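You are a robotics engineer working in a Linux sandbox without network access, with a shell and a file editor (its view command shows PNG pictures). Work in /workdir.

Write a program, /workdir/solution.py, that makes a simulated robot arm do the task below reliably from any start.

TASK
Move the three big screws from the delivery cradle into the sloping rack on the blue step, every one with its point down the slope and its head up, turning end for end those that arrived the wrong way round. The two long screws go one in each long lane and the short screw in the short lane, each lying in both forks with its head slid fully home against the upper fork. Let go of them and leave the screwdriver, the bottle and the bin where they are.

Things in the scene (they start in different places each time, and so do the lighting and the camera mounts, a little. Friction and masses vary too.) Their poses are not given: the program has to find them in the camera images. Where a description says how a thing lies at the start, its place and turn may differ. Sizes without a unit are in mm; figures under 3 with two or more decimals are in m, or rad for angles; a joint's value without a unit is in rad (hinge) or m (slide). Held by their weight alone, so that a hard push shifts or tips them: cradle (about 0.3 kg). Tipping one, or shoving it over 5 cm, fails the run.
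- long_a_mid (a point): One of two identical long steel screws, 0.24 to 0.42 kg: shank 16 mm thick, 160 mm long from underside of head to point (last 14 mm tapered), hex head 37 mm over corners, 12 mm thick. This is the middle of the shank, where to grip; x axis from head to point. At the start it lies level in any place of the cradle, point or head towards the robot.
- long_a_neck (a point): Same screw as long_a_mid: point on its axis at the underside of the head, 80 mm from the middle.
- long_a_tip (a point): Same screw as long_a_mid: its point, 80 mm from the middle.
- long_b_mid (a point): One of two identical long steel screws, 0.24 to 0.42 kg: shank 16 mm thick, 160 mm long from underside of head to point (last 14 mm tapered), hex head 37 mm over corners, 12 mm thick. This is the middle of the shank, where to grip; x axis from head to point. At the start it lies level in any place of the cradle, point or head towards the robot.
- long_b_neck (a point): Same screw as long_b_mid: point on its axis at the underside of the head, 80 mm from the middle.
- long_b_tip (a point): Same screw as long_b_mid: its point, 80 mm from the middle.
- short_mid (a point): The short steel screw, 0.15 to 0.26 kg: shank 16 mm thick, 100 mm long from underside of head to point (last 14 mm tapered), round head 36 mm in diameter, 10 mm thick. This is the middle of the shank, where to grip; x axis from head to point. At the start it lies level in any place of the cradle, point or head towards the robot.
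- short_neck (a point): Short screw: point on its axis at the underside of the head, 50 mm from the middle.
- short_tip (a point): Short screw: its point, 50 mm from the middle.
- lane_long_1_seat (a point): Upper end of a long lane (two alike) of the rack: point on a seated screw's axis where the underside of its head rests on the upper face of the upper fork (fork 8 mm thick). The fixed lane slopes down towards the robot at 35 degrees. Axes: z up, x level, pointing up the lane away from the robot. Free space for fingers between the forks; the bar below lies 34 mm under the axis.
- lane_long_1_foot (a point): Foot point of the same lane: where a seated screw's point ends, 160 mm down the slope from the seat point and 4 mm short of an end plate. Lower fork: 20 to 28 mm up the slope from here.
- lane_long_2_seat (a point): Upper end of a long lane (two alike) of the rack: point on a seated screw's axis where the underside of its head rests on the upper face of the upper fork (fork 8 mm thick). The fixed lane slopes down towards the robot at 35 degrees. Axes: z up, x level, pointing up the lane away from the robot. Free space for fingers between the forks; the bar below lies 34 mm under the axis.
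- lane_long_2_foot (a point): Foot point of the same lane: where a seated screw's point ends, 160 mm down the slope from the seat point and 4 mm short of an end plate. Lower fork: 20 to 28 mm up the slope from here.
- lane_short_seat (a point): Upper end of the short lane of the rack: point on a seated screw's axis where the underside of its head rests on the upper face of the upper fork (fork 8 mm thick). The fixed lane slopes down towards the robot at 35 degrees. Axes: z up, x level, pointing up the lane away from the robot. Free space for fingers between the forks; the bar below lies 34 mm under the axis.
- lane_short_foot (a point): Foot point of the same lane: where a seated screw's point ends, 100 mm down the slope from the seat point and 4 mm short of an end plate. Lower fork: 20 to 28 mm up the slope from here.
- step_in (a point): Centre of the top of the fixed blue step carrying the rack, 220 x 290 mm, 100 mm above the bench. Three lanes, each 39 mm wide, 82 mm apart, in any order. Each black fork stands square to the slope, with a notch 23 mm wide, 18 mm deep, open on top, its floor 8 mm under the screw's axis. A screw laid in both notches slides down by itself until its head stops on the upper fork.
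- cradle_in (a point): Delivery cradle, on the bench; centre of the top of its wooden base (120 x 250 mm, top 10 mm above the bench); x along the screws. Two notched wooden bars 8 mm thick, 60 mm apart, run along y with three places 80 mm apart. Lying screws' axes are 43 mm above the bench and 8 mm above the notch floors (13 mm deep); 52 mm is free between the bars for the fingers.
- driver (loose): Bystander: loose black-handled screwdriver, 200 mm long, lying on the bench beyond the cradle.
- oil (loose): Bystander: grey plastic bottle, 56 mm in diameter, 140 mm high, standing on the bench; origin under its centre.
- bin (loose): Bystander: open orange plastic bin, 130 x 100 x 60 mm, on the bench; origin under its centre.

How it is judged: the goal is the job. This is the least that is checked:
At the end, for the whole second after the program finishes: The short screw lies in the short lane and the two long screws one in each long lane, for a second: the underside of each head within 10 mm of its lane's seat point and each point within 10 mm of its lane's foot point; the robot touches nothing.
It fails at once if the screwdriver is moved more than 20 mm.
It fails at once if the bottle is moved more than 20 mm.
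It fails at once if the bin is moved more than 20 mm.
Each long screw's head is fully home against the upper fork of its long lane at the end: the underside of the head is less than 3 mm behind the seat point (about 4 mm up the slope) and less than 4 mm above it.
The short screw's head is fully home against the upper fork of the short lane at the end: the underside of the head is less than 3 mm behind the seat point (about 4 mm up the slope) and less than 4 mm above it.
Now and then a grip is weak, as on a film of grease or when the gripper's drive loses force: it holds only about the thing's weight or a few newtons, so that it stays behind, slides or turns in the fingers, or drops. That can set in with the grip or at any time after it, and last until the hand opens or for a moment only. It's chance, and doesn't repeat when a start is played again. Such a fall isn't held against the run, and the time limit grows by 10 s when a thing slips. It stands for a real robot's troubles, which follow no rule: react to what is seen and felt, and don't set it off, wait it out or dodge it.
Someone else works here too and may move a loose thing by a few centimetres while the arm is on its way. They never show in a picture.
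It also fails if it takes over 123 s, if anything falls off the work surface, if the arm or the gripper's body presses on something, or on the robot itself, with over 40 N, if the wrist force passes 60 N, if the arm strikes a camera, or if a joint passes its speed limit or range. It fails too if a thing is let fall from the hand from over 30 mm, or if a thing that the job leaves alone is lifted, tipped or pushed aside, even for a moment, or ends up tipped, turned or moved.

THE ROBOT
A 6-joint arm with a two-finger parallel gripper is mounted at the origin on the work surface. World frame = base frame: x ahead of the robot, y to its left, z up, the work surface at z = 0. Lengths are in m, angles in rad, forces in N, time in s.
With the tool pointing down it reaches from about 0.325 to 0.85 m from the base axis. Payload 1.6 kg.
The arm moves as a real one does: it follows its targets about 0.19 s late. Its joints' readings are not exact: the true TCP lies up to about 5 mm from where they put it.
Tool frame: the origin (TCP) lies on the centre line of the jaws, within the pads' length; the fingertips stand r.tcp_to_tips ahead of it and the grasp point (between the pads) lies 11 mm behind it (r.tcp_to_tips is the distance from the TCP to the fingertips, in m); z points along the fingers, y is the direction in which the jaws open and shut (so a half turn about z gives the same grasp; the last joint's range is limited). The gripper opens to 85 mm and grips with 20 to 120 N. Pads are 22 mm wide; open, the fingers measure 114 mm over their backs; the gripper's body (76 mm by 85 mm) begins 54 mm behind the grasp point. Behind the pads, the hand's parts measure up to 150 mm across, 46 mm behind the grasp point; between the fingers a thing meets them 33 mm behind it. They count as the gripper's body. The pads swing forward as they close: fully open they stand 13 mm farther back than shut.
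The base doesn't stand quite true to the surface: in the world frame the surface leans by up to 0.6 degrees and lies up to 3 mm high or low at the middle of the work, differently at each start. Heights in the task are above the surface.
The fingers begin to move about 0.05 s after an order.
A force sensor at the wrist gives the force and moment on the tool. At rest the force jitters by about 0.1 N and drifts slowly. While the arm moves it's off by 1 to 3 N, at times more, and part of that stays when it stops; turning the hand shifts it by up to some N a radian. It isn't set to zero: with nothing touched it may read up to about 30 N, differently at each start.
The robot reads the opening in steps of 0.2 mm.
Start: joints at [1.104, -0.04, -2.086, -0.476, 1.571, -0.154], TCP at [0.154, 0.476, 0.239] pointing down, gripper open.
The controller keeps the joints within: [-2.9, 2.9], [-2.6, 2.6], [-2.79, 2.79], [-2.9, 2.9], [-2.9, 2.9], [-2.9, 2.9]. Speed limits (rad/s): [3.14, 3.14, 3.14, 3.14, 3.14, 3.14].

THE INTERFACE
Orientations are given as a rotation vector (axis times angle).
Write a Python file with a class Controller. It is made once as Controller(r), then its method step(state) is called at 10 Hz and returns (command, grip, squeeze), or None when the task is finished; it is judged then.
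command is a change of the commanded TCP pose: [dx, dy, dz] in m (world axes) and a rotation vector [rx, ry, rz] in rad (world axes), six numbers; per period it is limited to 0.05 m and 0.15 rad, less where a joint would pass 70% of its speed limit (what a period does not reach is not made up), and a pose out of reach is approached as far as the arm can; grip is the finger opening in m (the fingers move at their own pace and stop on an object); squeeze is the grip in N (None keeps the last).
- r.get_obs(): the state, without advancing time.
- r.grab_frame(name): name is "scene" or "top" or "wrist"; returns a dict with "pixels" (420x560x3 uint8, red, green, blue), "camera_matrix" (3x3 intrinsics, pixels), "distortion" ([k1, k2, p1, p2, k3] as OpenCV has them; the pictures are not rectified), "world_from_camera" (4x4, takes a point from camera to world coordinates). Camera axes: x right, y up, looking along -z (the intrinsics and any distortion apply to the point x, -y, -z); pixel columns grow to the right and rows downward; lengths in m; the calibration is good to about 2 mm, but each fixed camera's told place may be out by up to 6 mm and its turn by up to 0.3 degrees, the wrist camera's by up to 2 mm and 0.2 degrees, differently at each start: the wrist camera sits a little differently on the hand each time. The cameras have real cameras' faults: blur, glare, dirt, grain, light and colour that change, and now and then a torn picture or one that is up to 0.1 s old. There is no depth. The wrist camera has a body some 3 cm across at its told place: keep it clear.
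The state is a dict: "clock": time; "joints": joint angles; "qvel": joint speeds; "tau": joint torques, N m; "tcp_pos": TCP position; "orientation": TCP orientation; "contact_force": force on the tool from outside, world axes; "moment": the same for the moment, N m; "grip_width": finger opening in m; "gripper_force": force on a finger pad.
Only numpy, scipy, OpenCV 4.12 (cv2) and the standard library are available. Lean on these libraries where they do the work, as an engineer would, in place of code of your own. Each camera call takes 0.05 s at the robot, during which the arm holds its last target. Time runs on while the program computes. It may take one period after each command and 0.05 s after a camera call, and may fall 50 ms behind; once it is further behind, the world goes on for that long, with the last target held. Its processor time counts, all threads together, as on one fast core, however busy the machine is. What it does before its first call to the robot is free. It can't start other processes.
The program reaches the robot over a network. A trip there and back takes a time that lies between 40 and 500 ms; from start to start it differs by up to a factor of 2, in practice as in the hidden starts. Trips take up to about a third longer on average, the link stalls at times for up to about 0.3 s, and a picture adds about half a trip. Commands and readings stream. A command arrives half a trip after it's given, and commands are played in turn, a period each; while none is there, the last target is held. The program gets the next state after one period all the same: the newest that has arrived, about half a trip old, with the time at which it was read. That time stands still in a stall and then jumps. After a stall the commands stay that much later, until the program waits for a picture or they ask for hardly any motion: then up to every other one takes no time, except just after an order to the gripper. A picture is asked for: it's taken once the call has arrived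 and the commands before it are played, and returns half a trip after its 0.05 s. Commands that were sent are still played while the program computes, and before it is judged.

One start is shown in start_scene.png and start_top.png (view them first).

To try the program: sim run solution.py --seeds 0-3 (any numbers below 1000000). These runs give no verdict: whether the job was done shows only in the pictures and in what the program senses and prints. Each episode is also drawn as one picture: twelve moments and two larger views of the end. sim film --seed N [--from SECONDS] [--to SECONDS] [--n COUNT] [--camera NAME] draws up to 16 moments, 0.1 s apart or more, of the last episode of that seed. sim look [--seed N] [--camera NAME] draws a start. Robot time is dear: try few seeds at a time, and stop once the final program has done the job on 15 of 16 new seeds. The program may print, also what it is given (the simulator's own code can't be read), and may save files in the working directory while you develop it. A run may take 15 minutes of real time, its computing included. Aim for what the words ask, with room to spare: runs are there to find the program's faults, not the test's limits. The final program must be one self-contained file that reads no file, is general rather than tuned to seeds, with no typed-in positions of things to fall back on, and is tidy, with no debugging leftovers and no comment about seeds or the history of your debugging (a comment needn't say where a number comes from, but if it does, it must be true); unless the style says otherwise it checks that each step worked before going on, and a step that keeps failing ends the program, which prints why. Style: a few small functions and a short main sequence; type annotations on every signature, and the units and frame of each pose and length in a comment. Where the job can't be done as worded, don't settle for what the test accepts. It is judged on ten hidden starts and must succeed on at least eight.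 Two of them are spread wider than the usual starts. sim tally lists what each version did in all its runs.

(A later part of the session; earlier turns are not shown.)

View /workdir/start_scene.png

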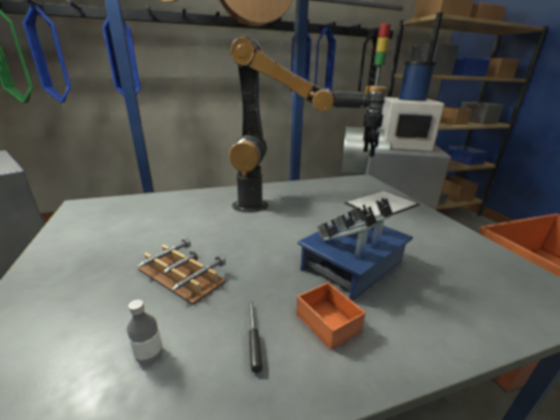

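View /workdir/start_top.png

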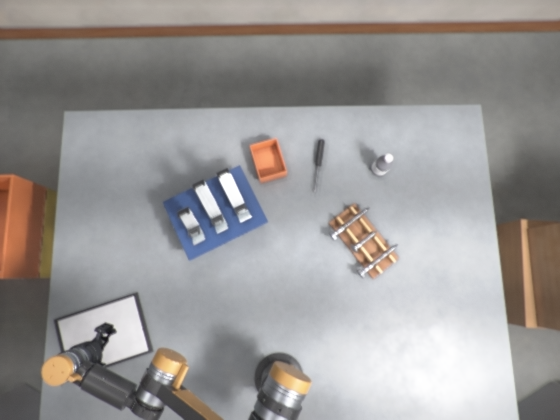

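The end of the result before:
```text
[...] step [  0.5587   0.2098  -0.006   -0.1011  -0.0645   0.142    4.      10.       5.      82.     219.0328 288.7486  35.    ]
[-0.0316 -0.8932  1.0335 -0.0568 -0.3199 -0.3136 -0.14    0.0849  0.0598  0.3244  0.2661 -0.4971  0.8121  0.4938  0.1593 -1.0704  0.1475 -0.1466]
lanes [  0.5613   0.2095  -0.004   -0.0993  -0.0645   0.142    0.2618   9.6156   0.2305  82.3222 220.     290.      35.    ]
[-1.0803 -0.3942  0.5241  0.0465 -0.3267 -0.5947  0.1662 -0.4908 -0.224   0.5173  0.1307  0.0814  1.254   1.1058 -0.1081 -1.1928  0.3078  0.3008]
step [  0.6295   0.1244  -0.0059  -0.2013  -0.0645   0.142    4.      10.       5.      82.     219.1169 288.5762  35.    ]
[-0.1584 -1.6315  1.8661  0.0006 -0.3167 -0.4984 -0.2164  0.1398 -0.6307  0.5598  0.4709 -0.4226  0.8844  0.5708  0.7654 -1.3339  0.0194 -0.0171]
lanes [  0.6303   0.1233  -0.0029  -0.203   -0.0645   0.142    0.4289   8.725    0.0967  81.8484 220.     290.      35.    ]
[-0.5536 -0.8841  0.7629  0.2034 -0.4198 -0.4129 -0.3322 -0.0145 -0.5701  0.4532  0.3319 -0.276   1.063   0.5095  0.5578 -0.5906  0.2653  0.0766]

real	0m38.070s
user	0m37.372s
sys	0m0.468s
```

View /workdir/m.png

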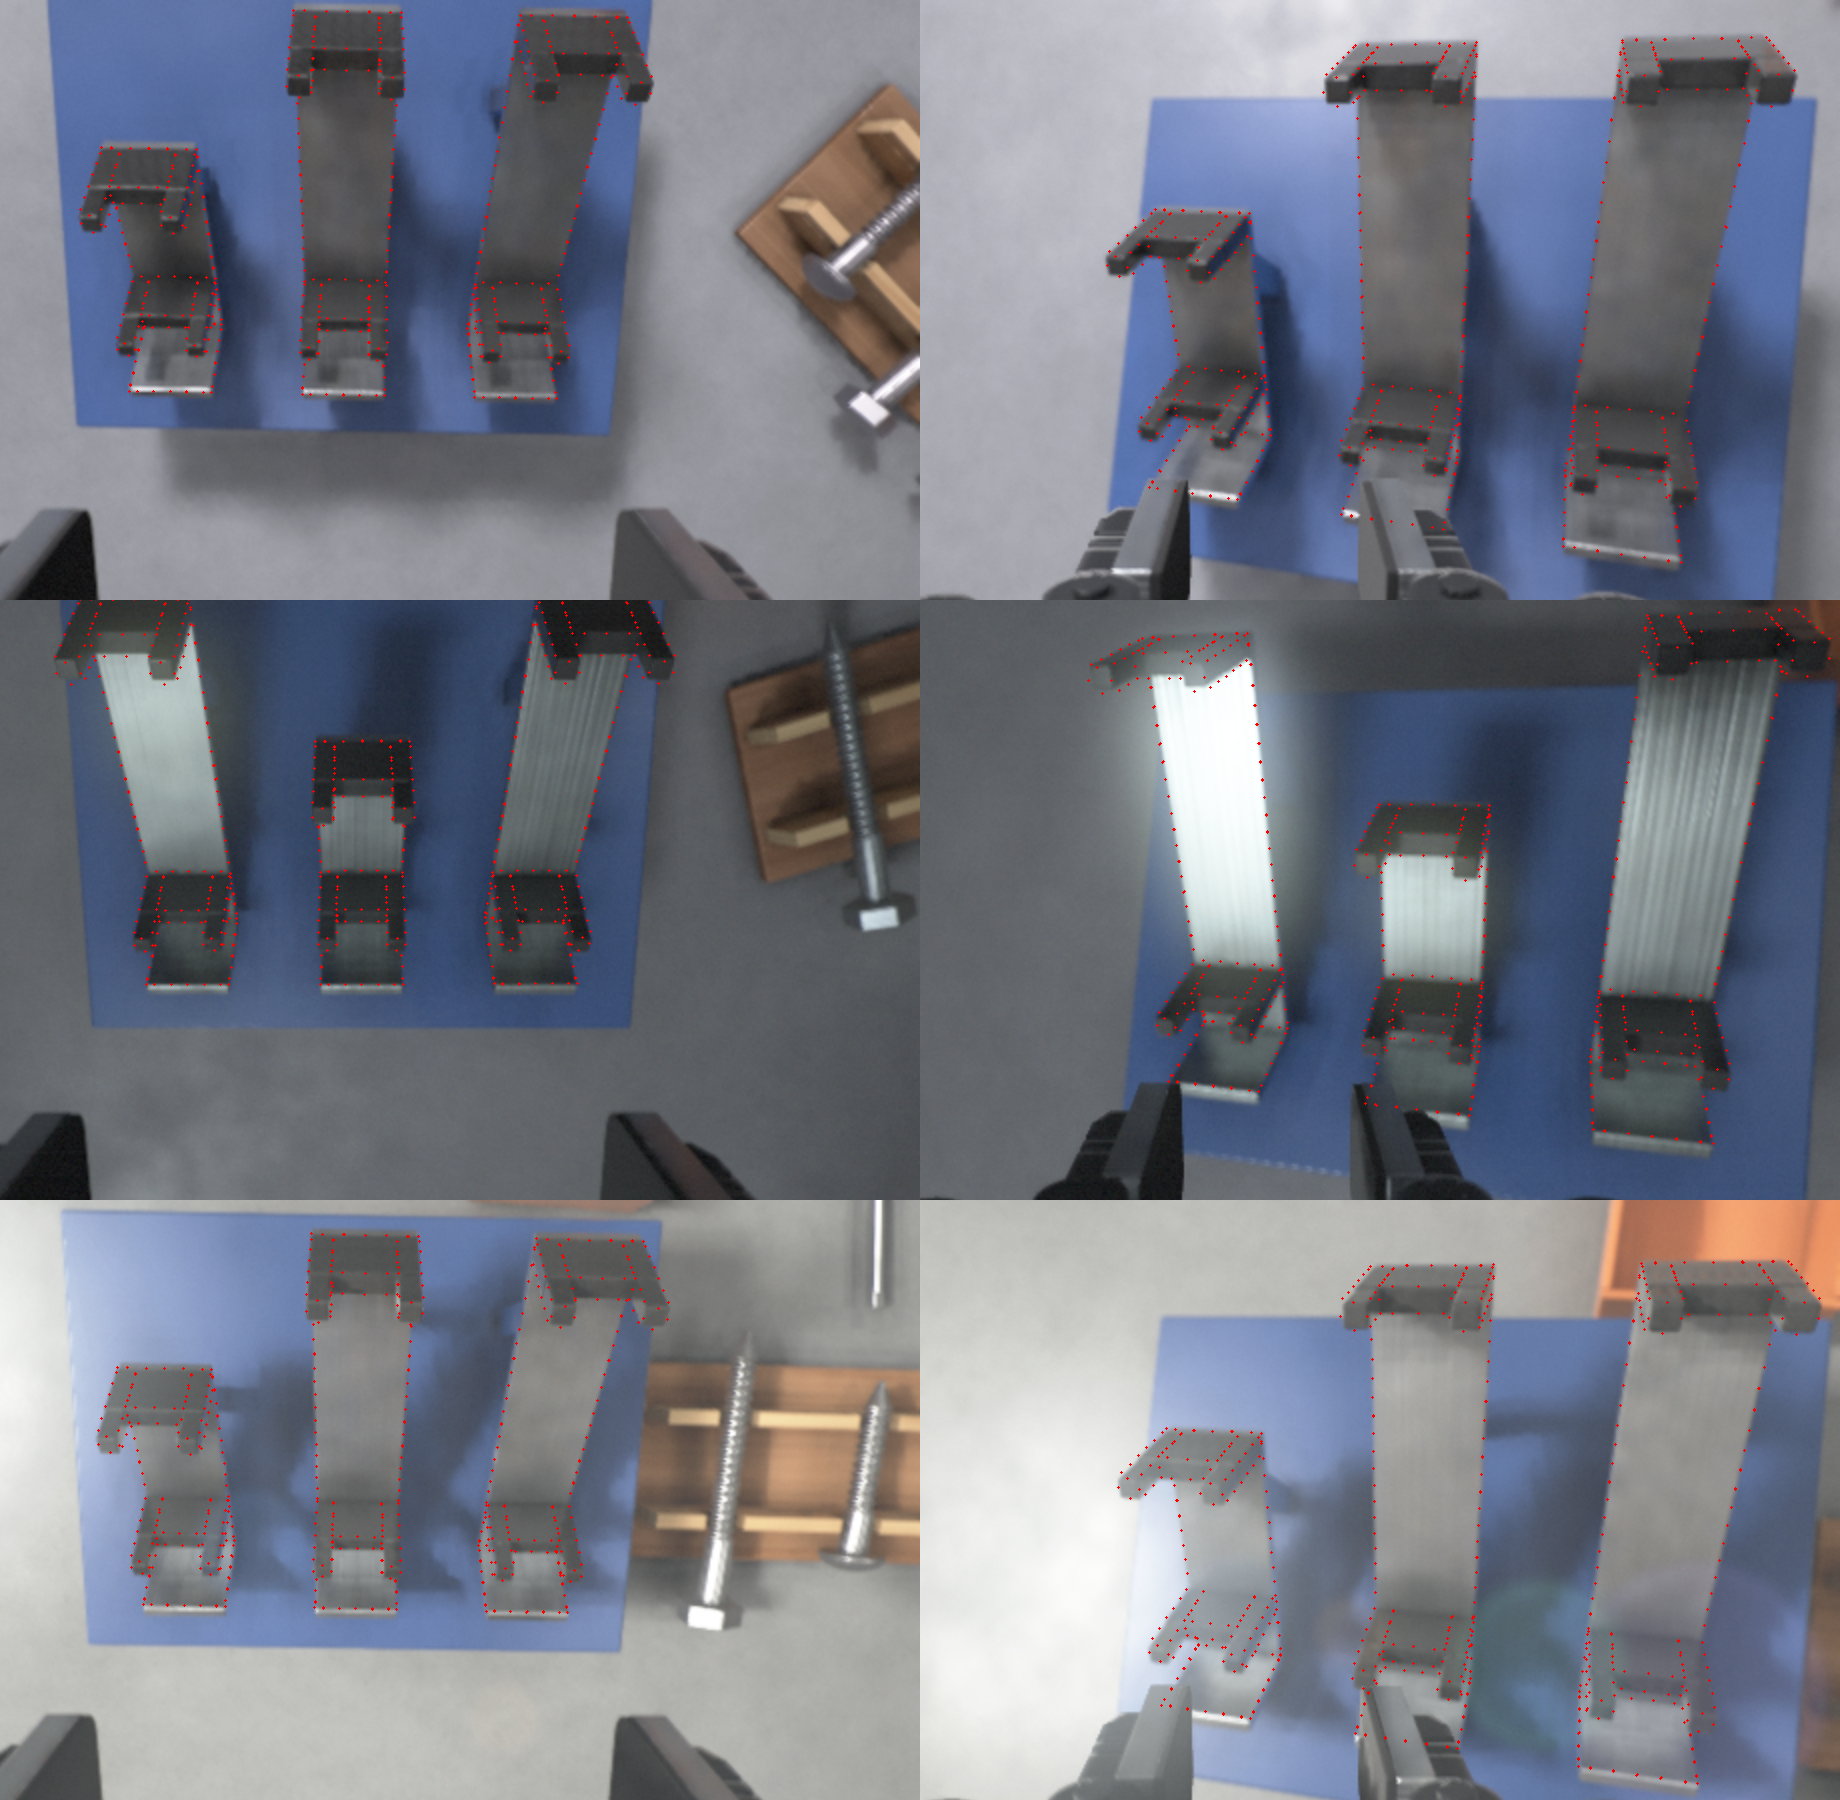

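```bash
cd /workdir; mkdir -p src; cat > src/a_geo.py <<'E'
"""Move three screws from the delivery cradle into the sloping rack, head up and fully home.

Lengths are in m, angles in rad, forces in N and times in s, unless a comment says mm or px.
A pose is a 4x4 matrix, in the world frame unless its comment names another. The frames:
  rack, cradle: origin on the bench under the centre, z up, x along the lanes or the screws;
  screw:        origin on the axis at the underside of the head, x from head to point;
  tool:         origin at the TCP, z along the fingers, y along the jaws, the camera on the +x side.
A box is the 4x4 matrix that maps the cube [-1, 1]^3 on to it.
"""
from dataclasses import dataclass, field
from itertools import product
from typing import Any, Callable, Generator, Iterator, NamedTuple, Optional, Sequence

import cv2
import numpy as np
from scipy.ndimage import uniform_filter1d
from scipy.optimize import least_squares
from scipy.spatial.transform import Rotation

Array = np.ndarray
Order = tuple[Array, float, float]  # TCP pose change (m, rad, world axes), opening (m), squeeze (N)
Steps = Generator[Order, None, Any]

LONG, SHORT = 0.160, 0.100  # shank lengths (m); they also name the two kinds of screw
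BALANCE = {LONG: 0.054, SHORT: 0.032}  # centre of mass along the screw's x (m)
THREAD_PITCH = 0.0045  # m
SLOPE = np.radians(35)
LANE_FOOT = (-0.0635, 0.146)  # x and z of the lanes' foot points in the rack frame (m)
CRADLE_AXIS = 0.043  # height of a screw's axis in the cradle frame (m)

# The arm's links (m): shoulder height, upper arm, forearm, wrist link, sideways offset, wrist to TCP.
SHOULDER, UPPER, FORE, WRIST, OFFSET, TOOL = 0.2438, 0.3672, 0.3435, 0.2033, 0.0766, 0.2141
JOINT_LOW = np.array([-2.8, -2.5, -2.65, -2.8, 0.5, -2.88])  # rad; inside the limits, off singularities
JOINT_HIGH = np.array([2.8, 2.5, -0.35, 2.8, 2.64, 2.88])

OPEN, NARROW, SHUT = 0.085, 0.034, 0.0  # finger openings (m)
FIRM, LIGHT = 80.0, 25.0  # squeeze (N)


class Failure(Exception):
    """A step went wrong; the message says how."""


# ---------------------------------------------------------------- geometry

def pose(x: Any = 0, y: Any = 0, z: Any = 0, roll: Any = 0, pitch: Any = 0, yaw: Any = 0) -> Array:
    """Pose from a shift (m) and turns about x, y and z (rad); arrays give a stack of poses."""
    values = np.stack(np.broadcast_arrays(x, y, z, roll, pitch, yaw), axis=-1).astype(float)
    flat = values.reshape(-1, 6)
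    out = np.tile(np.eye(4), (len(flat), 1, 1))
    out[:, :3, :3] = Rotation.from_euler("xyz", flat[:, 3:]).as_matrix()
    out[:, :3, 3] = flat[:, :3]
    return out.reshape(values.shape[:-1] + (4, 4))


def grid(**axes: Sequence[float]) -> Array:
    """Stack of poses for every combination of the given arguments of pose()."""
    return pose(**{name: mesh.ravel() for name, mesh in zip(axes, np.meshgrid(*axes.values()))})


def span(half: float, step: float) -> Array:
    """Values from -half to half in the given steps."""
    return np.arange(-round(half / step), round(half / step) + 1) * step


def apply(frame: Array, points: Array) -> Array:
    """Points (m) taken from a frame, or from each of a stack of frames, to its parent."""
    return points @ np.swapaxes(frame[..., :3, :3], -1, -2) + frame[..., None, :3, 3]


def difference(start: Array, end: Array) -> Array:
    """Shift (m) and rotation vector (rad) from one pose to another, in the parent's axes."""
    turn = Rotation.from_matrix(end[..., :3, :3] @ np.swapaxes(start[..., :3, :3], -1, -2))
    return np.concatenate([end[..., :3, 3] - start[..., :3, 3], turn.as_rotvec()], axis=-1)


def facing(screw: Array, towards: Array) -> Array:
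    """The screw's pose, or poses, rolled about its axis to bring z nearest to a world direction."""
    y, z = ((screw[..., :3, k] * towards).sum(-1) for k in (1, 2))
    return screw @ pose(roll=np.arctan2(-y, z))


def boxes(*limits: Sequence[float]) -> Array:
    """Stack of boxes (m) from rows of (x0, x1, y0, y1, z0, z1) in mm."""
    ends = np.reshape(limits, (-1, 3, 2)) / 1000
    out = pose(*ends.mean(axis=2).T)
    out[:, :3, :3] *= np.abs(np.diff(ends, axis=2)) / 2
    return out


def clearance(these: Array, those: Array) -> float:
    """Least gap (m) between two stacks of boxes by separating axes; negative if any overlap."""
    apart = these[:, None, :3, 3] - those[None, :, :3, 3]
    reach = [np.abs(b[:, :3, :3]).sum(axis=2) for b in (these, those)]
    i, j = np.nonzero((np.abs(apart) - reach[0][:, None] - reach[1][None]).max(axis=2) < 0.03)
    a, b = these[i, :3, :3].swapaxes(1, 2), those[j, :3, :3].swapaxes(1, 2)
    axes = np.concatenate([a, b, np.cross(a[:, :, None], b[:, None]).reshape(-1, 9, 3)], axis=1)
    axes /= np.linalg.norm(axes, axis=2, keepdims=True) + 1e-15
    sizes = np.abs(axes @ np.concatenate([a, b], axis=1).swapaxes(1, 2)).sum(axis=2)
    return float((np.abs(axes @ apart[i, j, :, None])[..., 0] - sizes).max(axis=1).min(initial=0.03))


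def hidden(points: Array, eye: Array, solids: Array) -> Array:
    """Which points have one of the boxes between them and the eye (all in one frame, m)."""
    to_cube = np.linalg.inv(solids)
    origin = apply(to_cube, eye[None])
    rays = apply(to_cube, points) - origin + 1e-9
    size = 1 - 0.0003 / np.linalg.norm(solids[:, None, :3, :3], axis=2)  # a box's own edges stay visible
    a, b = (-size - origin) / rays, (size - origin) / rays
    enter, leave = np.minimum(a, b).max(axis=2), np.maximum(a, b).min(axis=2)
    return ((enter < leave) & (enter < 1) & (leave > 0)).any(axis=0)


def tool_pose(joints: Array) -> Array:
    """TCP poses (world) for rows of joint angles (rad)."""
    q1, q2, q3, q4, q5, q6 = joints.T
    angles, links = np.array([q2, q2 - q3, q2 - q3 + q4]), np.array([UPPER, FORE, WRIST])
    wrist = pose(links @ np.sin(angles), OFFSET, SHOULDER + links @ np.cos(angles),
                 roll=q5 + np.pi / 2, pitch=angles[2] - np.pi / 2)
    return pose(yaw=q1) @ wrist @ pose(z=TOOL, yaw=q6)


def joint_angles(tools: Array) -> Array:
    """Joint angles (rad), elbow up, for a TCP pose (world) or a stack of them."""
    x, y, z = (tools[..., :3, 3] - TOOL * tools[..., :3, 2]).T
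    out = np.sqrt(np.maximum(x * x + y * y - OFFSET ** 2, 0))
    q1 = np.arctan2(y, x) - np.arctan2(OFFSET, out)
    hand = pose(yaw=-q1) @ tools @ pose(roll=np.pi)
    tilt, lean, spin = Rotation.from_matrix(hand[..., :3, :3]).as_euler("YXZ").T
    u, v = out - WRIST * np.cos(tilt), z - SHOULDER + WRIST * np.sin(tilt)
    bend = np.arccos(np.clip((u * u + v * v - UPPER ** 2 - FORE ** 2) / (2 * UPPER * FORE), -1, 1))
    q2 = np.arctan2(u, v) - np.arctan2(FORE * np.sin(bend), UPPER + FORE * np.cos(bend))
    return np.stack([q1, q2, -bend, tilt + np.pi / 2 - q2 - bend, lean + np.pi / 2, -spin], axis=-1)


def reachable(tools: Array) -> Array:
    """Whether the arm can take a TCP pose (world), or each of a stack."""
    joints = joint_angles(tools)
    return ((joints > JOINT_LOW) & (joints < JOINT_HIGH)).all(axis=-1)


# ---------------------------------------------------------------- shapes

class Outline(NamedTuple):
    """Edges that a thing shows in a picture, in the thing's frame."""
    points: Array  # m
    tangents: Array  # unit vectors


def hand_boxes(opening: float) -> Array:
    """Fingers, links, body and wrist camera in the tool frame, at a finger opening (m)."""
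    gap, tip = opening * 500, 8 - 13 * (opening / OPEN) ** 2.5  # mm
    sides = [(-x, x, side * y0, side * y1, tip - z0, tip - z1) for side in (-1, 1) for x, y0, y1, z0, z1 in (
        (11, gap, gap + 10, 10, 0), (11, gap, gap + 14.5, 38, 10), (15, gap, gap + 32.5, 58, 38))]
    return boxes(*sides, (-20, 20, -gap - 41, gap + 41, tip - 78, tip - 52), (-20, 20, -70, 70, -110, tip - 78),
                 (-38, 38, -43, 43, -260, -65), (44, 84, -20, 20, -155, -115))


def screw_boxes(length: float) -> Array:
    """Shank and head in the screw frame."""
    return boxes((0, length * 1000, -8, 8, -8, 8), (-12, 0, -17, 17, -17, 17))


def seat_pose(lane: int, length: float) -> Array:
    """Pose in the rack frame of a screw seated in lane 0, 1 or 2, with z square to the slope."""
    return pose(LANE_FOOT[0], (lane - 1) * 0.082, LANE_FOOT[1], pitch=SLOPE, yaw=np.pi) @ pose(x=-length)


def rack_boxes(lanes: Sequence[float]) -> Array:
    """The step's top, then each lane's bar, end plate and forks, in the rack frame."""
    parts = [boxes((-110, 110, -145, 145, 92, 100))]
    for lane, length in enumerate(lanes):
        foot = length * 1000  # mm
        forks = [(x, x + 8, *rest) for x in (0, foot - 28)
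                 for rest in ((-19.5, 19.5, -34, -8), (-19.5, -11.5, -8, 10), (11.5, 19.5, -8, 10))]
        parts.append(seat_pose(lane, length) @ boxes(
            (0, foot + 8, -19.5, 19.5, -38, -34), (foot + 4, foot + 8, -19.5, 19.5, -34, 10), *forks))
    return np.concatenate(parts)


def cradle_boxes() -> Array:
    """The base, the bars up to the notch floors and the teeth between the notches, in the cradle frame."""
    spans = ((-125, 125, 10, 35), (-125, -93, 35, 48), (-67, -13, 35, 48), (13, 67, 35, 48), (93, 125, 35, 48))
    return boxes((-60, 60, -125, 125, 0, 10), *[(x - 4, x + 4, *rest) for x in (-30, 30) for rest in spans])


def lines(*segments: Sequence[Sequence[float]], spacing: float) -> Outline:
    """Outline of straight segments, each a pair of points (m), sampled at a spacing (m)."""
    points, tangents = [], []
    for start, end in np.array(segments):
        length = np.linalg.norm(end - start)
        count = max(1, round(length / spacing))
        points.append(start + (np.arange(count)[:, None] + 0.5) / count * (end - start))
        tangents.append(np.tile((end - start) / length, (count, 1)))
    return Outline(np.concatenate(points), np.concatenate(tangents))


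def box_outline(solids: Array, eye: Array, others: Array) -> Outline:
    """The boxes' edges seen from the eye past the other boxes (one frame, m), without flush joints."""
    corners = np.array(list(product((-1, 1), repeat=3)), float)
    pairs = [(i, i | bit) for i in range(8) for bit in (1, 2, 4) if not i & bit]
    points, tangents = lines(*apply(solids, corners)[:, pairs].reshape(-1, 2, 3), spacing=0.008)
    seen = ~hidden(points, eye, np.concatenate([solids, others]))
    seen &= (np.abs(apply(np.linalg.inv(solids), points)).max(axis=2) < 1.001).sum(axis=0) == 1
    return Outline(points[seen], tangents[seen])


def screw_outline(length: float, with_thread: bool) -> Outline:
    """A screw seen from its +z side, in the screw frame; the thread shows as edges across the shank."""
    end = length * 1000  # mm, as is the profile of (x, radius)
    head = [(-12, 17), (0, 17)] if length == LONG else [(-9.5, 6), (-7, 13), (-3, 18), (0, 18)]
    sides = list(zip(head, head[1:])) + [((3, 8), (end - 18, 7.6)), ((end - 16, 7.5), (end, 0))]
    edges = [[(x, side * r, 0) for x, r in pair] for pair in sides for side in (-1, 1)]
    arc = np.linspace(0, np.pi, 9)
    for x in (-12, 0) if length == LONG else (0,):
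        rim = np.c_[np.full(9, x), head[-1][1] * np.cos(arc), head[-1][1] * np.sin(arc)]
        edges += list(zip(rim, rim[1:]))
    if with_thread:
        edges += [[(x, -4, 7), (x, 4, 7)] for x in np.arange(0.3 * end, end - 18, 3.5)]
    return lines(*np.array(edges) / 1000, spacing=0.003)


def bottle_outline() -> Outline:
    """Rims of the bottle's cap and shoulder, about an origin under its centre."""
    arc = np.linspace(0, 2 * np.pi, 17)
    rims = [np.c_[r * np.cos(arc), r * np.sin(arc), np.full(17, z)] for r, z in ((0.015, 0.135), (0.028, 0.08))]
    return lines(*[pair for rim in rims for pair in zip(rim, rim[1:])], spacing=0.01)


SCREW_EDGES = {length: screw_outline(length, False) for length in (LONG, SHORT)}
SCREW_LOOKS = {length: screw_outline(length, True) for length in (LONG, SHORT)}
NO_BOXES = np.zeros((0, 4, 4))


E
cat > src/b_vis.py <<'E'
# ---------------------------------------------------------------- vision

class View:
    """A rectified picture, its edges and its camera."""

    def __init__(self, frame: dict[str, Array], hand: Array = NO_BOXES) -> None:
        """hand: the boxes (world) that block the camera's sight."""
        camera, matrix = frame["world_from_camera"], frame["camera_matrix"]
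        self.eye = camera[:3, 3]  # world, m
        self.projection = matrix @ np.diag([1, -1, -1]) @ np.linalg.inv(camera)[:3]  # world m to px
        self.colour = cv2.undistort(frame["pixels"], matrix, frame["distortion"]).astype(np.float32)
        self.image = cv2.GaussianBlur(np.sqrt(self.colour), (0, 0), 1.0)
        height, width = self.image.shape[:2]
        u, v = np.meshgrid(np.arange(3.5, width, 8), np.arange(3.5, height, 8))
        rays = np.c_[u.ravel(), v.ravel(), np.ones(u.size)] @ np.linalg.inv(self.projection[:, :3]).T
        blocked = np.float32(hidden(self.eye + rays, self.eye, hand).reshape(u.shape))
        free = np.float32(cv2.resize(blocked, None, fx=8, fy=8)[:height, :width] < 0.1)
        # Per pixel: the edge's strength against its surroundings times cos and sin of twice its angle.
        gx, gy = (cv2.Sobel(self.image, -1, *order, scale=1 / 8) for order in ((1, 0), (0, 1)))
        xx, xy, yy = (cv2.transform(a * b, np.ones((1, 3))) for a, b in ((gx, gx), (gx, gy), (gy, gy)))
        gain = free / (0.5 * (xx + yy) + 0.5 * cv2.GaussianBlur(xx + yy, (0, 0), 4) + 0.01)
        self.edges = cv2.merge([cv2.GaussianBlur(c * gain, (0, 0), 1) for c in (xx - yy, 2 * xy)] + [free])

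    def pixels(self, frames: Array, points: Array) -> Array:
        """Where points (m) given in a frame, or in each of a stack, lie in the picture (px)."""
        rays = apply(np.float32(self.projection @ frames), np.float32(points))
        return rays[..., :2] / np.maximum(rays[..., 2:], 0.01)

    def normals(self, frames: Array, outline: Outline) -> tuple[Array, Array]:
        """Where an outline at a pose, or each of a stack, lies in the picture (px), and its unit normals."""
        spots = self.pixels(frames, outline.points)
        along = self.pixels(frames, outline.points + 0.002 * outline.tangents) - spots
        return spots, along[..., ::-1] * np.float32([-1, 1]) / (np.hypot(along[..., :1], along[..., 1:]) + 1e-6)

    def plan(self, image: Array, plane: Array, size: int, cell: float) -> Array:
        """An image of this view laid on the xy plane of a pose: size cells of `cell` m, about its origin."""
        cells = plane @ np.array([[cell, 0, -cell * size / 2], [0, cell, -cell * size / 2], [0, 0, 0], [0, 0, 1]])
        return cv2.warpPerspective(image, self.projection @ cells, (size, size),
                                   flags=cv2.INTER_LINEAR | cv2.WARP_INVERSE_MAP)


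class Match(NamedTuple):
    pose: Array  # world
    score: float  # outline points borne out by the picture, less a toll for each point in sight
    quality: float  # mean edge strength of the points in sight, about 0 to 1


def best_match(view: View, outline: Outline, poses: Array) -> Match:
    """The pose of a stack (world) at which the outline lies best on the picture's edges."""
    spots, normals = view.normals(poses, outline)
    cos2, sin2, free = cv2.split(cv2.remap(view.edges, spots, None, cv2.INTER_LINEAR))
    nx, ny = normals[..., 0], normals[..., 1]
    support, count = (cos2 * (nx * nx - ny * ny) + sin2 * 2 * nx * ny).sum(axis=1), free.sum(axis=1)
    scores = support - 0.25 * count
    best = np.argmax(scores)
    return Match(poses[best], float(scores[best]), float(support[best] / max(count[best], 20)))


def nearest_edges(view: View, frame: Array, outline: Outline, reach: float) -> tuple[Array, Array]:
    """For each outline point, the likeliest edge (px) within reach (px), and its normal scaled by trust."""
    spots, normals = view.normals(frame, outline)
    offsets = np.float32(span(reach + 1, 0.5))
    across = cv2.remap(view.image, spots[:, None] + offsets[:, None] * normals[:, None], None,
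                       cv2.INTER_LINEAR, borderMode=cv2.BORDER_REPLICATE)
    slope = np.linalg.norm(across[:, 2:] - across[:, :-2], axis=2)
    before, here, after = slope[:, :-2], slope[:, 1:-1], slope[:, 2:]
    peaks = here * (here > before) * (here >= after) * np.exp(-(offsets[2:-2] / reach) ** 2)
    best = np.arange(len(spots)), peaks.argmax(axis=1)
    fraction = np.clip((before - after)[best] / ((before - 2 * here + after)[best] - 1e-6), -1, 1)
    free = cv2.remap(view.edges, spots[None], None, cv2.INTER_NEAREST)[0, :, 2]
    trust = np.minimum(peaks[best] / 0.3, 1) * free
    return spots + (offsets[2:-2][best[1]] + fraction / 4)[:, None] * normals, normals * trust[:, None]


def refine(start: Array, sights: list[tuple[View, Outline]], spread: Sequence[float]) -> Array:
    """Fit a pose (world) to edges; spread is its prior doubt in the arguments of pose(), in its own frame."""
    def misfit(change: Array, found: list[tuple[Array, Array]]) -> Array:
        frame = start @ pose(*(change * spread))
        return np.concatenate([((view.pixels(frame, outline.points) - spots) * normals).sum(axis=1)
                               for (view, outline), (spots, normals) in zip(sights, found)] + [change / 2] * 16)

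    def slopes(change: Array, found: list[tuple[Array, Array]]) -> Array:
        here = misfit(change, found)
        return np.stack([(misfit(change + 0.05 * unit, found) - here) / 0.05 for unit in np.eye(6)], axis=1)

    change = np.zeros(6)
    for reach in (6, 4, 3):  # px
        found = [nearest_edges(view, start @ pose(*(change * spread)), outline, reach) for view, outline in sights]
        change = least_squares(misfit, change, slopes, loss="soft_l1", f_scale=reach / 6, max_nfev=6,
                               args=(found,)).x
    return start @ pose(*(change * spread))


def find_rectangle(view: View, tint: Array, height: float, size: tuple[float, float]) -> Array:
    """Pose (world) on the bench under the rectangle (m), `height` m up, that a 0..1 tint image fills best."""
    cell, cells, middle = 0.005, 240, pose(x=0.55)
    inner = tuple(round(side / cell) | 1 for side in size)
    outer = tuple(side + 8 for side in inner)
    found = []
    for yaw in span(1.5, 0.05):
        plan = view.plan(tint, middle @ pose(z=height, yaw=yaw), cells, cell)
        fill = 2 * cv2.boxFilter(plan, -1, inner, normalize=False) - cv2.boxFilter(plan, -1, outer, normalize=False)
        fill *= cv2.circle(np.zeros_like(fill), (cells // 2, cells // 2), round(0.48 / cell), 1, -1)
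        _, most, _, spot = cv2.minMaxLoc(fill)
        found.append((most, yaw, *((np.array(spot) - cells / 2) * cell)))
    most, yaw, x, y = max(found)
    if most < 0.25 * inner[0] * inner[1]:
        raise Failure(f"no {size[0]} x {size[1]} m patch of the right colour in the top picture")
    return middle @ pose(yaw=yaw) @ pose(x, y)


def find_layout(view: View) -> tuple[Array, Array, Array]:
    """Rough poses of rack and cradle, and boxes round the bin and the bottle (world), from the top picture."""
    bench = np.median(view.plan(view.colour, pose(x=0.55), 30, 0.025).reshape(-1, 3), axis=0)
    red, green, blue = cv2.split(cv2.GaussianBlur(view.colour, (0, 0), 1) / np.float32(bench))
    warmth = (red - blue) / (red + blue + 0.1)
    cold, warm = (cv2.morphologyEx(np.clip((sign * warmth - 0.06) / 0.06, 0, 1), cv2.MORPH_CLOSE, np.ones((7, 7)))
                  for sign in (-1, 1))
    rack = find_rectangle(view, cold, 0.1, (0.22, 0.29))
    cradle = find_rectangle(view, warm, 0.02, (0.12, 0.25))
    corners = np.array([(-0.07, -0.135, 0.02), (-0.07, 0.135, 0.02), (0.07, 0.135, 0.02), (0.07, -0.135, 0.02)])
    cv2.fillConvexPoly(warm, np.int32(view.pixels(cradle, corners)), 0)
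    bin_box = find_rectangle(view, warm, 0.05, (0.13, 0.1)) @ boxes((-80, 80, -70, 70, 0, 65))
    spots = pose(*cradle[:3, 3]) @ grid(x=span(0.3, 0.004), y=span(0.3, 0.004))
    spots = spots[(np.abs(apply(np.linalg.inv(cradle), spots[:, :3, 3])[:, :2]) > (0.11, 0.15)).any(axis=1)]
    bottle = best_match(view, bottle_outline(), spots).pose
    return rack, cradle, np.concatenate([bin_box, bottle @ boxes((-55, 55, -55, 55, 0, 150))])


def fit_fixture(view: View, solids: Array, guess: Array, doubt: float, others: Array = NO_BOXES) -> Match:
    """Find a level thing made of boxes up to `doubt` m from a guess (world), partly behind other boxes (world)."""
    def outline_at(frame: Array) -> Outline:
        to_frame = np.linalg.inv(frame)
        return box_outline(solids, apply(to_frame, view.eye[None])[0], to_frame @ others)

    outline = outline_at(guess)
    sparse = Outline(*(part[::len(part) // 100 + 1] for part in outline))
    shifts, turns = span(doubt, 0.003), span(min(4 * doubt, 0.12), 0.03)
    guess = best_match(view, sparse, guess @ grid(x=shifts, y=shifts, yaw=turns)).pose
    near = span(0.003, 0.0015)
    guess = best_match(view, sparse, guess @ grid(x=near, y=near, z=span(0.008, 0.004), yaw=span(0.02, 0.01))).pose
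    outline = outline_at(guess) if doubt > 0.01 else outline
    return best_match(view, outline, refine(guess, [(view, outline)], (0.01, 0.01, 0.01, 0.003, 0.003, 0.05))[None])


def match_screw(view: View, length: float, poses: Array) -> Match:
    """The best of a stack of screw poses (world)."""
    return best_match(view, SCREW_LOOKS[length], facing(poses, view.eye - poses[:, :3, 3]))


def fit_screw(views: list[View], length: float, guess: Array, spread: Sequence[float]) -> Match:
    """Refine a screw's pose (world) in some views, with spread as for refine(); rated in the last view."""
    sights = []
    for view in views:
        roll = np.linalg.inv(guess) @ facing(guess, view.eye - guess[:3, 3]) @ pose(x=-length / 2)
        sights.append((view, Outline(apply(roll, SCREW_EDGES[length].points),
                                     SCREW_EDGES[length].tangents @ roll[:3, :3].T)))
    fitted = refine(guess @ pose(x=length / 2), sights, spread) @ pose(x=-length / 2)
    return match_screw(views[-1], length, fitted[None])._replace(pose=fitted)


E
cat > dev.py <<'E'
import pickle,glob,time,cv2,numpy as np
np.set_printoptions(precision=4,suppress=True,linewidth=170)
for _f in sorted(glob.glob('/workdir/src/[a-d]_*.py')): exec(open(_f).read())
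def draw(im,view,T,o,col=(0,0,255),s=2):
    for u in view.pixels(T,o.points):
        if np.abs(u).max()<2000: cv2.circle(im,(int(u[0]*s+s/2),int(u[1]*s+s/2)),1,col,-1)
def canvas(view,s=2):
    im=cv2.resize(np.uint8(view.colour[...,::-1]*(.6+.4*view.edges[...,2:])),None,fx=s,fy=s); return np.ascontiguousarray(im)
def drawbox(im,view,B,col,s=2): draw(im,view,np.eye(4),box_outline(B,view.eye,NO_BOXES),col,s)
def tool_of(st):
    T=np.eye(4);T[:3,:3]=Rotation.from_rotvec(st['orientation']).as_matrix();T[:3,3]=st['tcp_pos'];return T
def xyz(T): return np.r_[T[:3,3]*1e3,np.degrees(Rotation.from_matrix(T[:3,:3]).as_euler('xyz'))].round(1)
def sheet(ims,n,name='m.png'):
    ims=list(ims)+[0*ims[0]]*(-len(ims)%n); cv2.imwrite(name,np.vstack([np.hstack(ims[k:k+n]) for k in range(0,len(ims),n)]))
cv2.setNumThreads(1)
E
cat > t1.py <<'E'
from dev import *
import re
fr,log=pickle.load(open('d/p1_5575.pkl','rb'))
q=np.array([s['joints'] for s in log]);T=np.array([tool_of(s) for s in log]);print(np.abs(tool_pose(q)-T).max(),np.abs(joint_angles(T)-q).max())
ims=[]
for f in sorted(glob.glob('pics/look_*.png'),key=lambda s:int(re.findall(r'\d+',s)[0])):
    if f.endswith('_7.png'): continue
    F=dict(fr[0]);F['pixels']=cv2.imread(f)[...,::-1].copy()
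    t=time.process_time();v=View(F);t1=time.process_time();r,c,o=find_layout(v);t2=time.process_time()
    im=canvas(v,1);drawbox(im,v,r@rack_boxes([LONG]*3)[:1],(0,0,255),1);drawbox(im,v,c@cradle_boxes()[:1],(0,255,0),1);drawbox(im,v,o,(255,0,0),1)
    ims.append(im[90:340,120:460]);print(f,xyz(r)[[0,1,5]],xyz(c)[[0,1,5]],o[1,:2,3],round(t1-t,3),round(t2-t1,3))
sheet(ims,5)
E
export OMP_NUM_THREADS=1 OPENBLAS_NUM_THREADS=1; python3 t1.py
```

View /workdir/m.png

```text
3.8637375510797156e-05 0.00017490085114379994
pics/look_1.png [556.5 215.4  -5.7] [ 572.9 -138.2   11.5] [ 0.6969 -0.3502] 0.018 0.211
pics/look_2.png [638.6 135.1 -11.5] [ 554.1 -145.5  -14.3] [0.5621 0.0705] 0.011 0.188
pics/look_3.png [495.8 124.5  17.2] [ 560.  -243.6  -25.8] [ 0.752  -0.4036] 0.009 0.191
pics/look_4.png [562.2 185.4  20.1] [ 552.4 -176.1   -5.7] [ 0.7044 -0.3961] 0.008 0.183
pics/look_5.png [529.7 298.5  -5.7] [ 537.3 -254.7   -2.9] [ 0.7373 -0.3867] 0.009 0.19
pics/look_6.png [588.5 168.3  -2.9] [ 469.9 -195.2   -8.6] [0.6659 0.0928] 0.008 0.19
pics/look_8.png [618.4 283.4   8.6] [584.6 -83.2  25.8] [ 0.7086 -0.3752] 0.01 0.19
pics/look_9.png [533.3 134.3   2.9] [ 495.7 -263.7  -43. ] [ 0.6637 -0.4237] 0.009 0.184
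pics/look_10.png [560.6 264.6   8.6] [ 552.  -149.2   14.3] [ 0.716  -0.3492] 0.009 0.184
pics/look_11.png [577.7 230.   25.8] [ 564.2 -181.4  -11.5] [ 0.6842 -0.4014] 0.01 0.185
pics/look_12.png [571.5 231.7  22.9] [ 506.8 -320.9    5.7] [ 0.7468 -0.4209] 0.008 0.206
pics/look_13.png [496.8 291.4 -11.5] [609.8 -72.5  14.3] [0.5058 0.2235] 0.009 0.19
pics/look_14.png [521.2 173.3  14.3] [ 541.  -165.4   25.8] [ 0.677  -0.4174] 0.01 0.191
pics/look_15.png [547.6 162.8  11.5] [ 429.4 -321.1  -57.3] [ 0.7294 -0.4171] 0.009 0.188
pics/look_16.png [576.8 284.1   5.7] [ 514.7 -251.4  -40.1] [ 0.7467 -0.0234] 0.011 0.191
pics/look_17.png [455.7 312.6  -8.6] [ 505.5 -184.8  -40.1] [ 0.6615 -0.4088] 0.009 0.194
pics/look_18.png [500.5 260.5   8.6] [ 500. -310.    0.] [ 0.704 -0.35 ] 0.008 0.196
pics/look_19.png [528.4 371.7 -11.5] [ 530.5 -258.2  -14.3] [ 0.6585 -0.4062] 0.009 0.198
pics/look_20.png [540.  229.2  22.9] [ 505.6 -107.8    8.6] [0.5496 0.1482] 0.012 0.191
pics/look_21.png [606.1 150.6 -25.8] [ 489.6 -222.4  -11.5] [ 0.7296 -0.3904] 0.01 0.191
pics/look_22.png [503.2 281.3  11.5] [ 429.5 -295.3   -8.6] [ 0.7255 -0.4113] 0.008 0.193
pics/look_23.png [492.8 242.4   2.9] [ 527.2 -135.4  -20.1] [ 0.7072 -0.3834] 0.01 0.194
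pics/look_24.png [521.4 324.5  22.9] [ 536.5 -184.6   -5.7] [ 0.6725 -0.4006] 0.009 0.194
pics/look_25.png [502.6 240.5  22.9] [ 612.4 -139.8  -14.3] [ 0.6964 -0.4238] 0.009 0.186
pics/look_26.png [508.2 166.7   5.7] [ 489.4 -309.9  -34.4] [ 0.6814 -0.3619] 0.011 0.191
pics/look_27.png [532.1 258.8  31.5] [573.9 -82.2  22.9] [ 0.4619 -0.1342] 0.01 0.201
pics/look_28.png [443.1 272.1   8.6] [ 518.1 -291.3  -31.5] [ 0.7141 -0.3273] 0.009 0.192
pics/look_29.png [567.6 272.6  20.1] [491.2 -79.7   8.6] [0.5552 0.1803] 0.009 0.187
pics/look_30.png [491.7 154.7  17.2] [ 486.  -190.1  -14.3] [0.454  0.0619] 0.009 0.198
pics/look_31.png [525.5 294.    5.7] [ 525.  -313.8  -37.2] [ 0.745  -0.3858] 0.011 0.194
```

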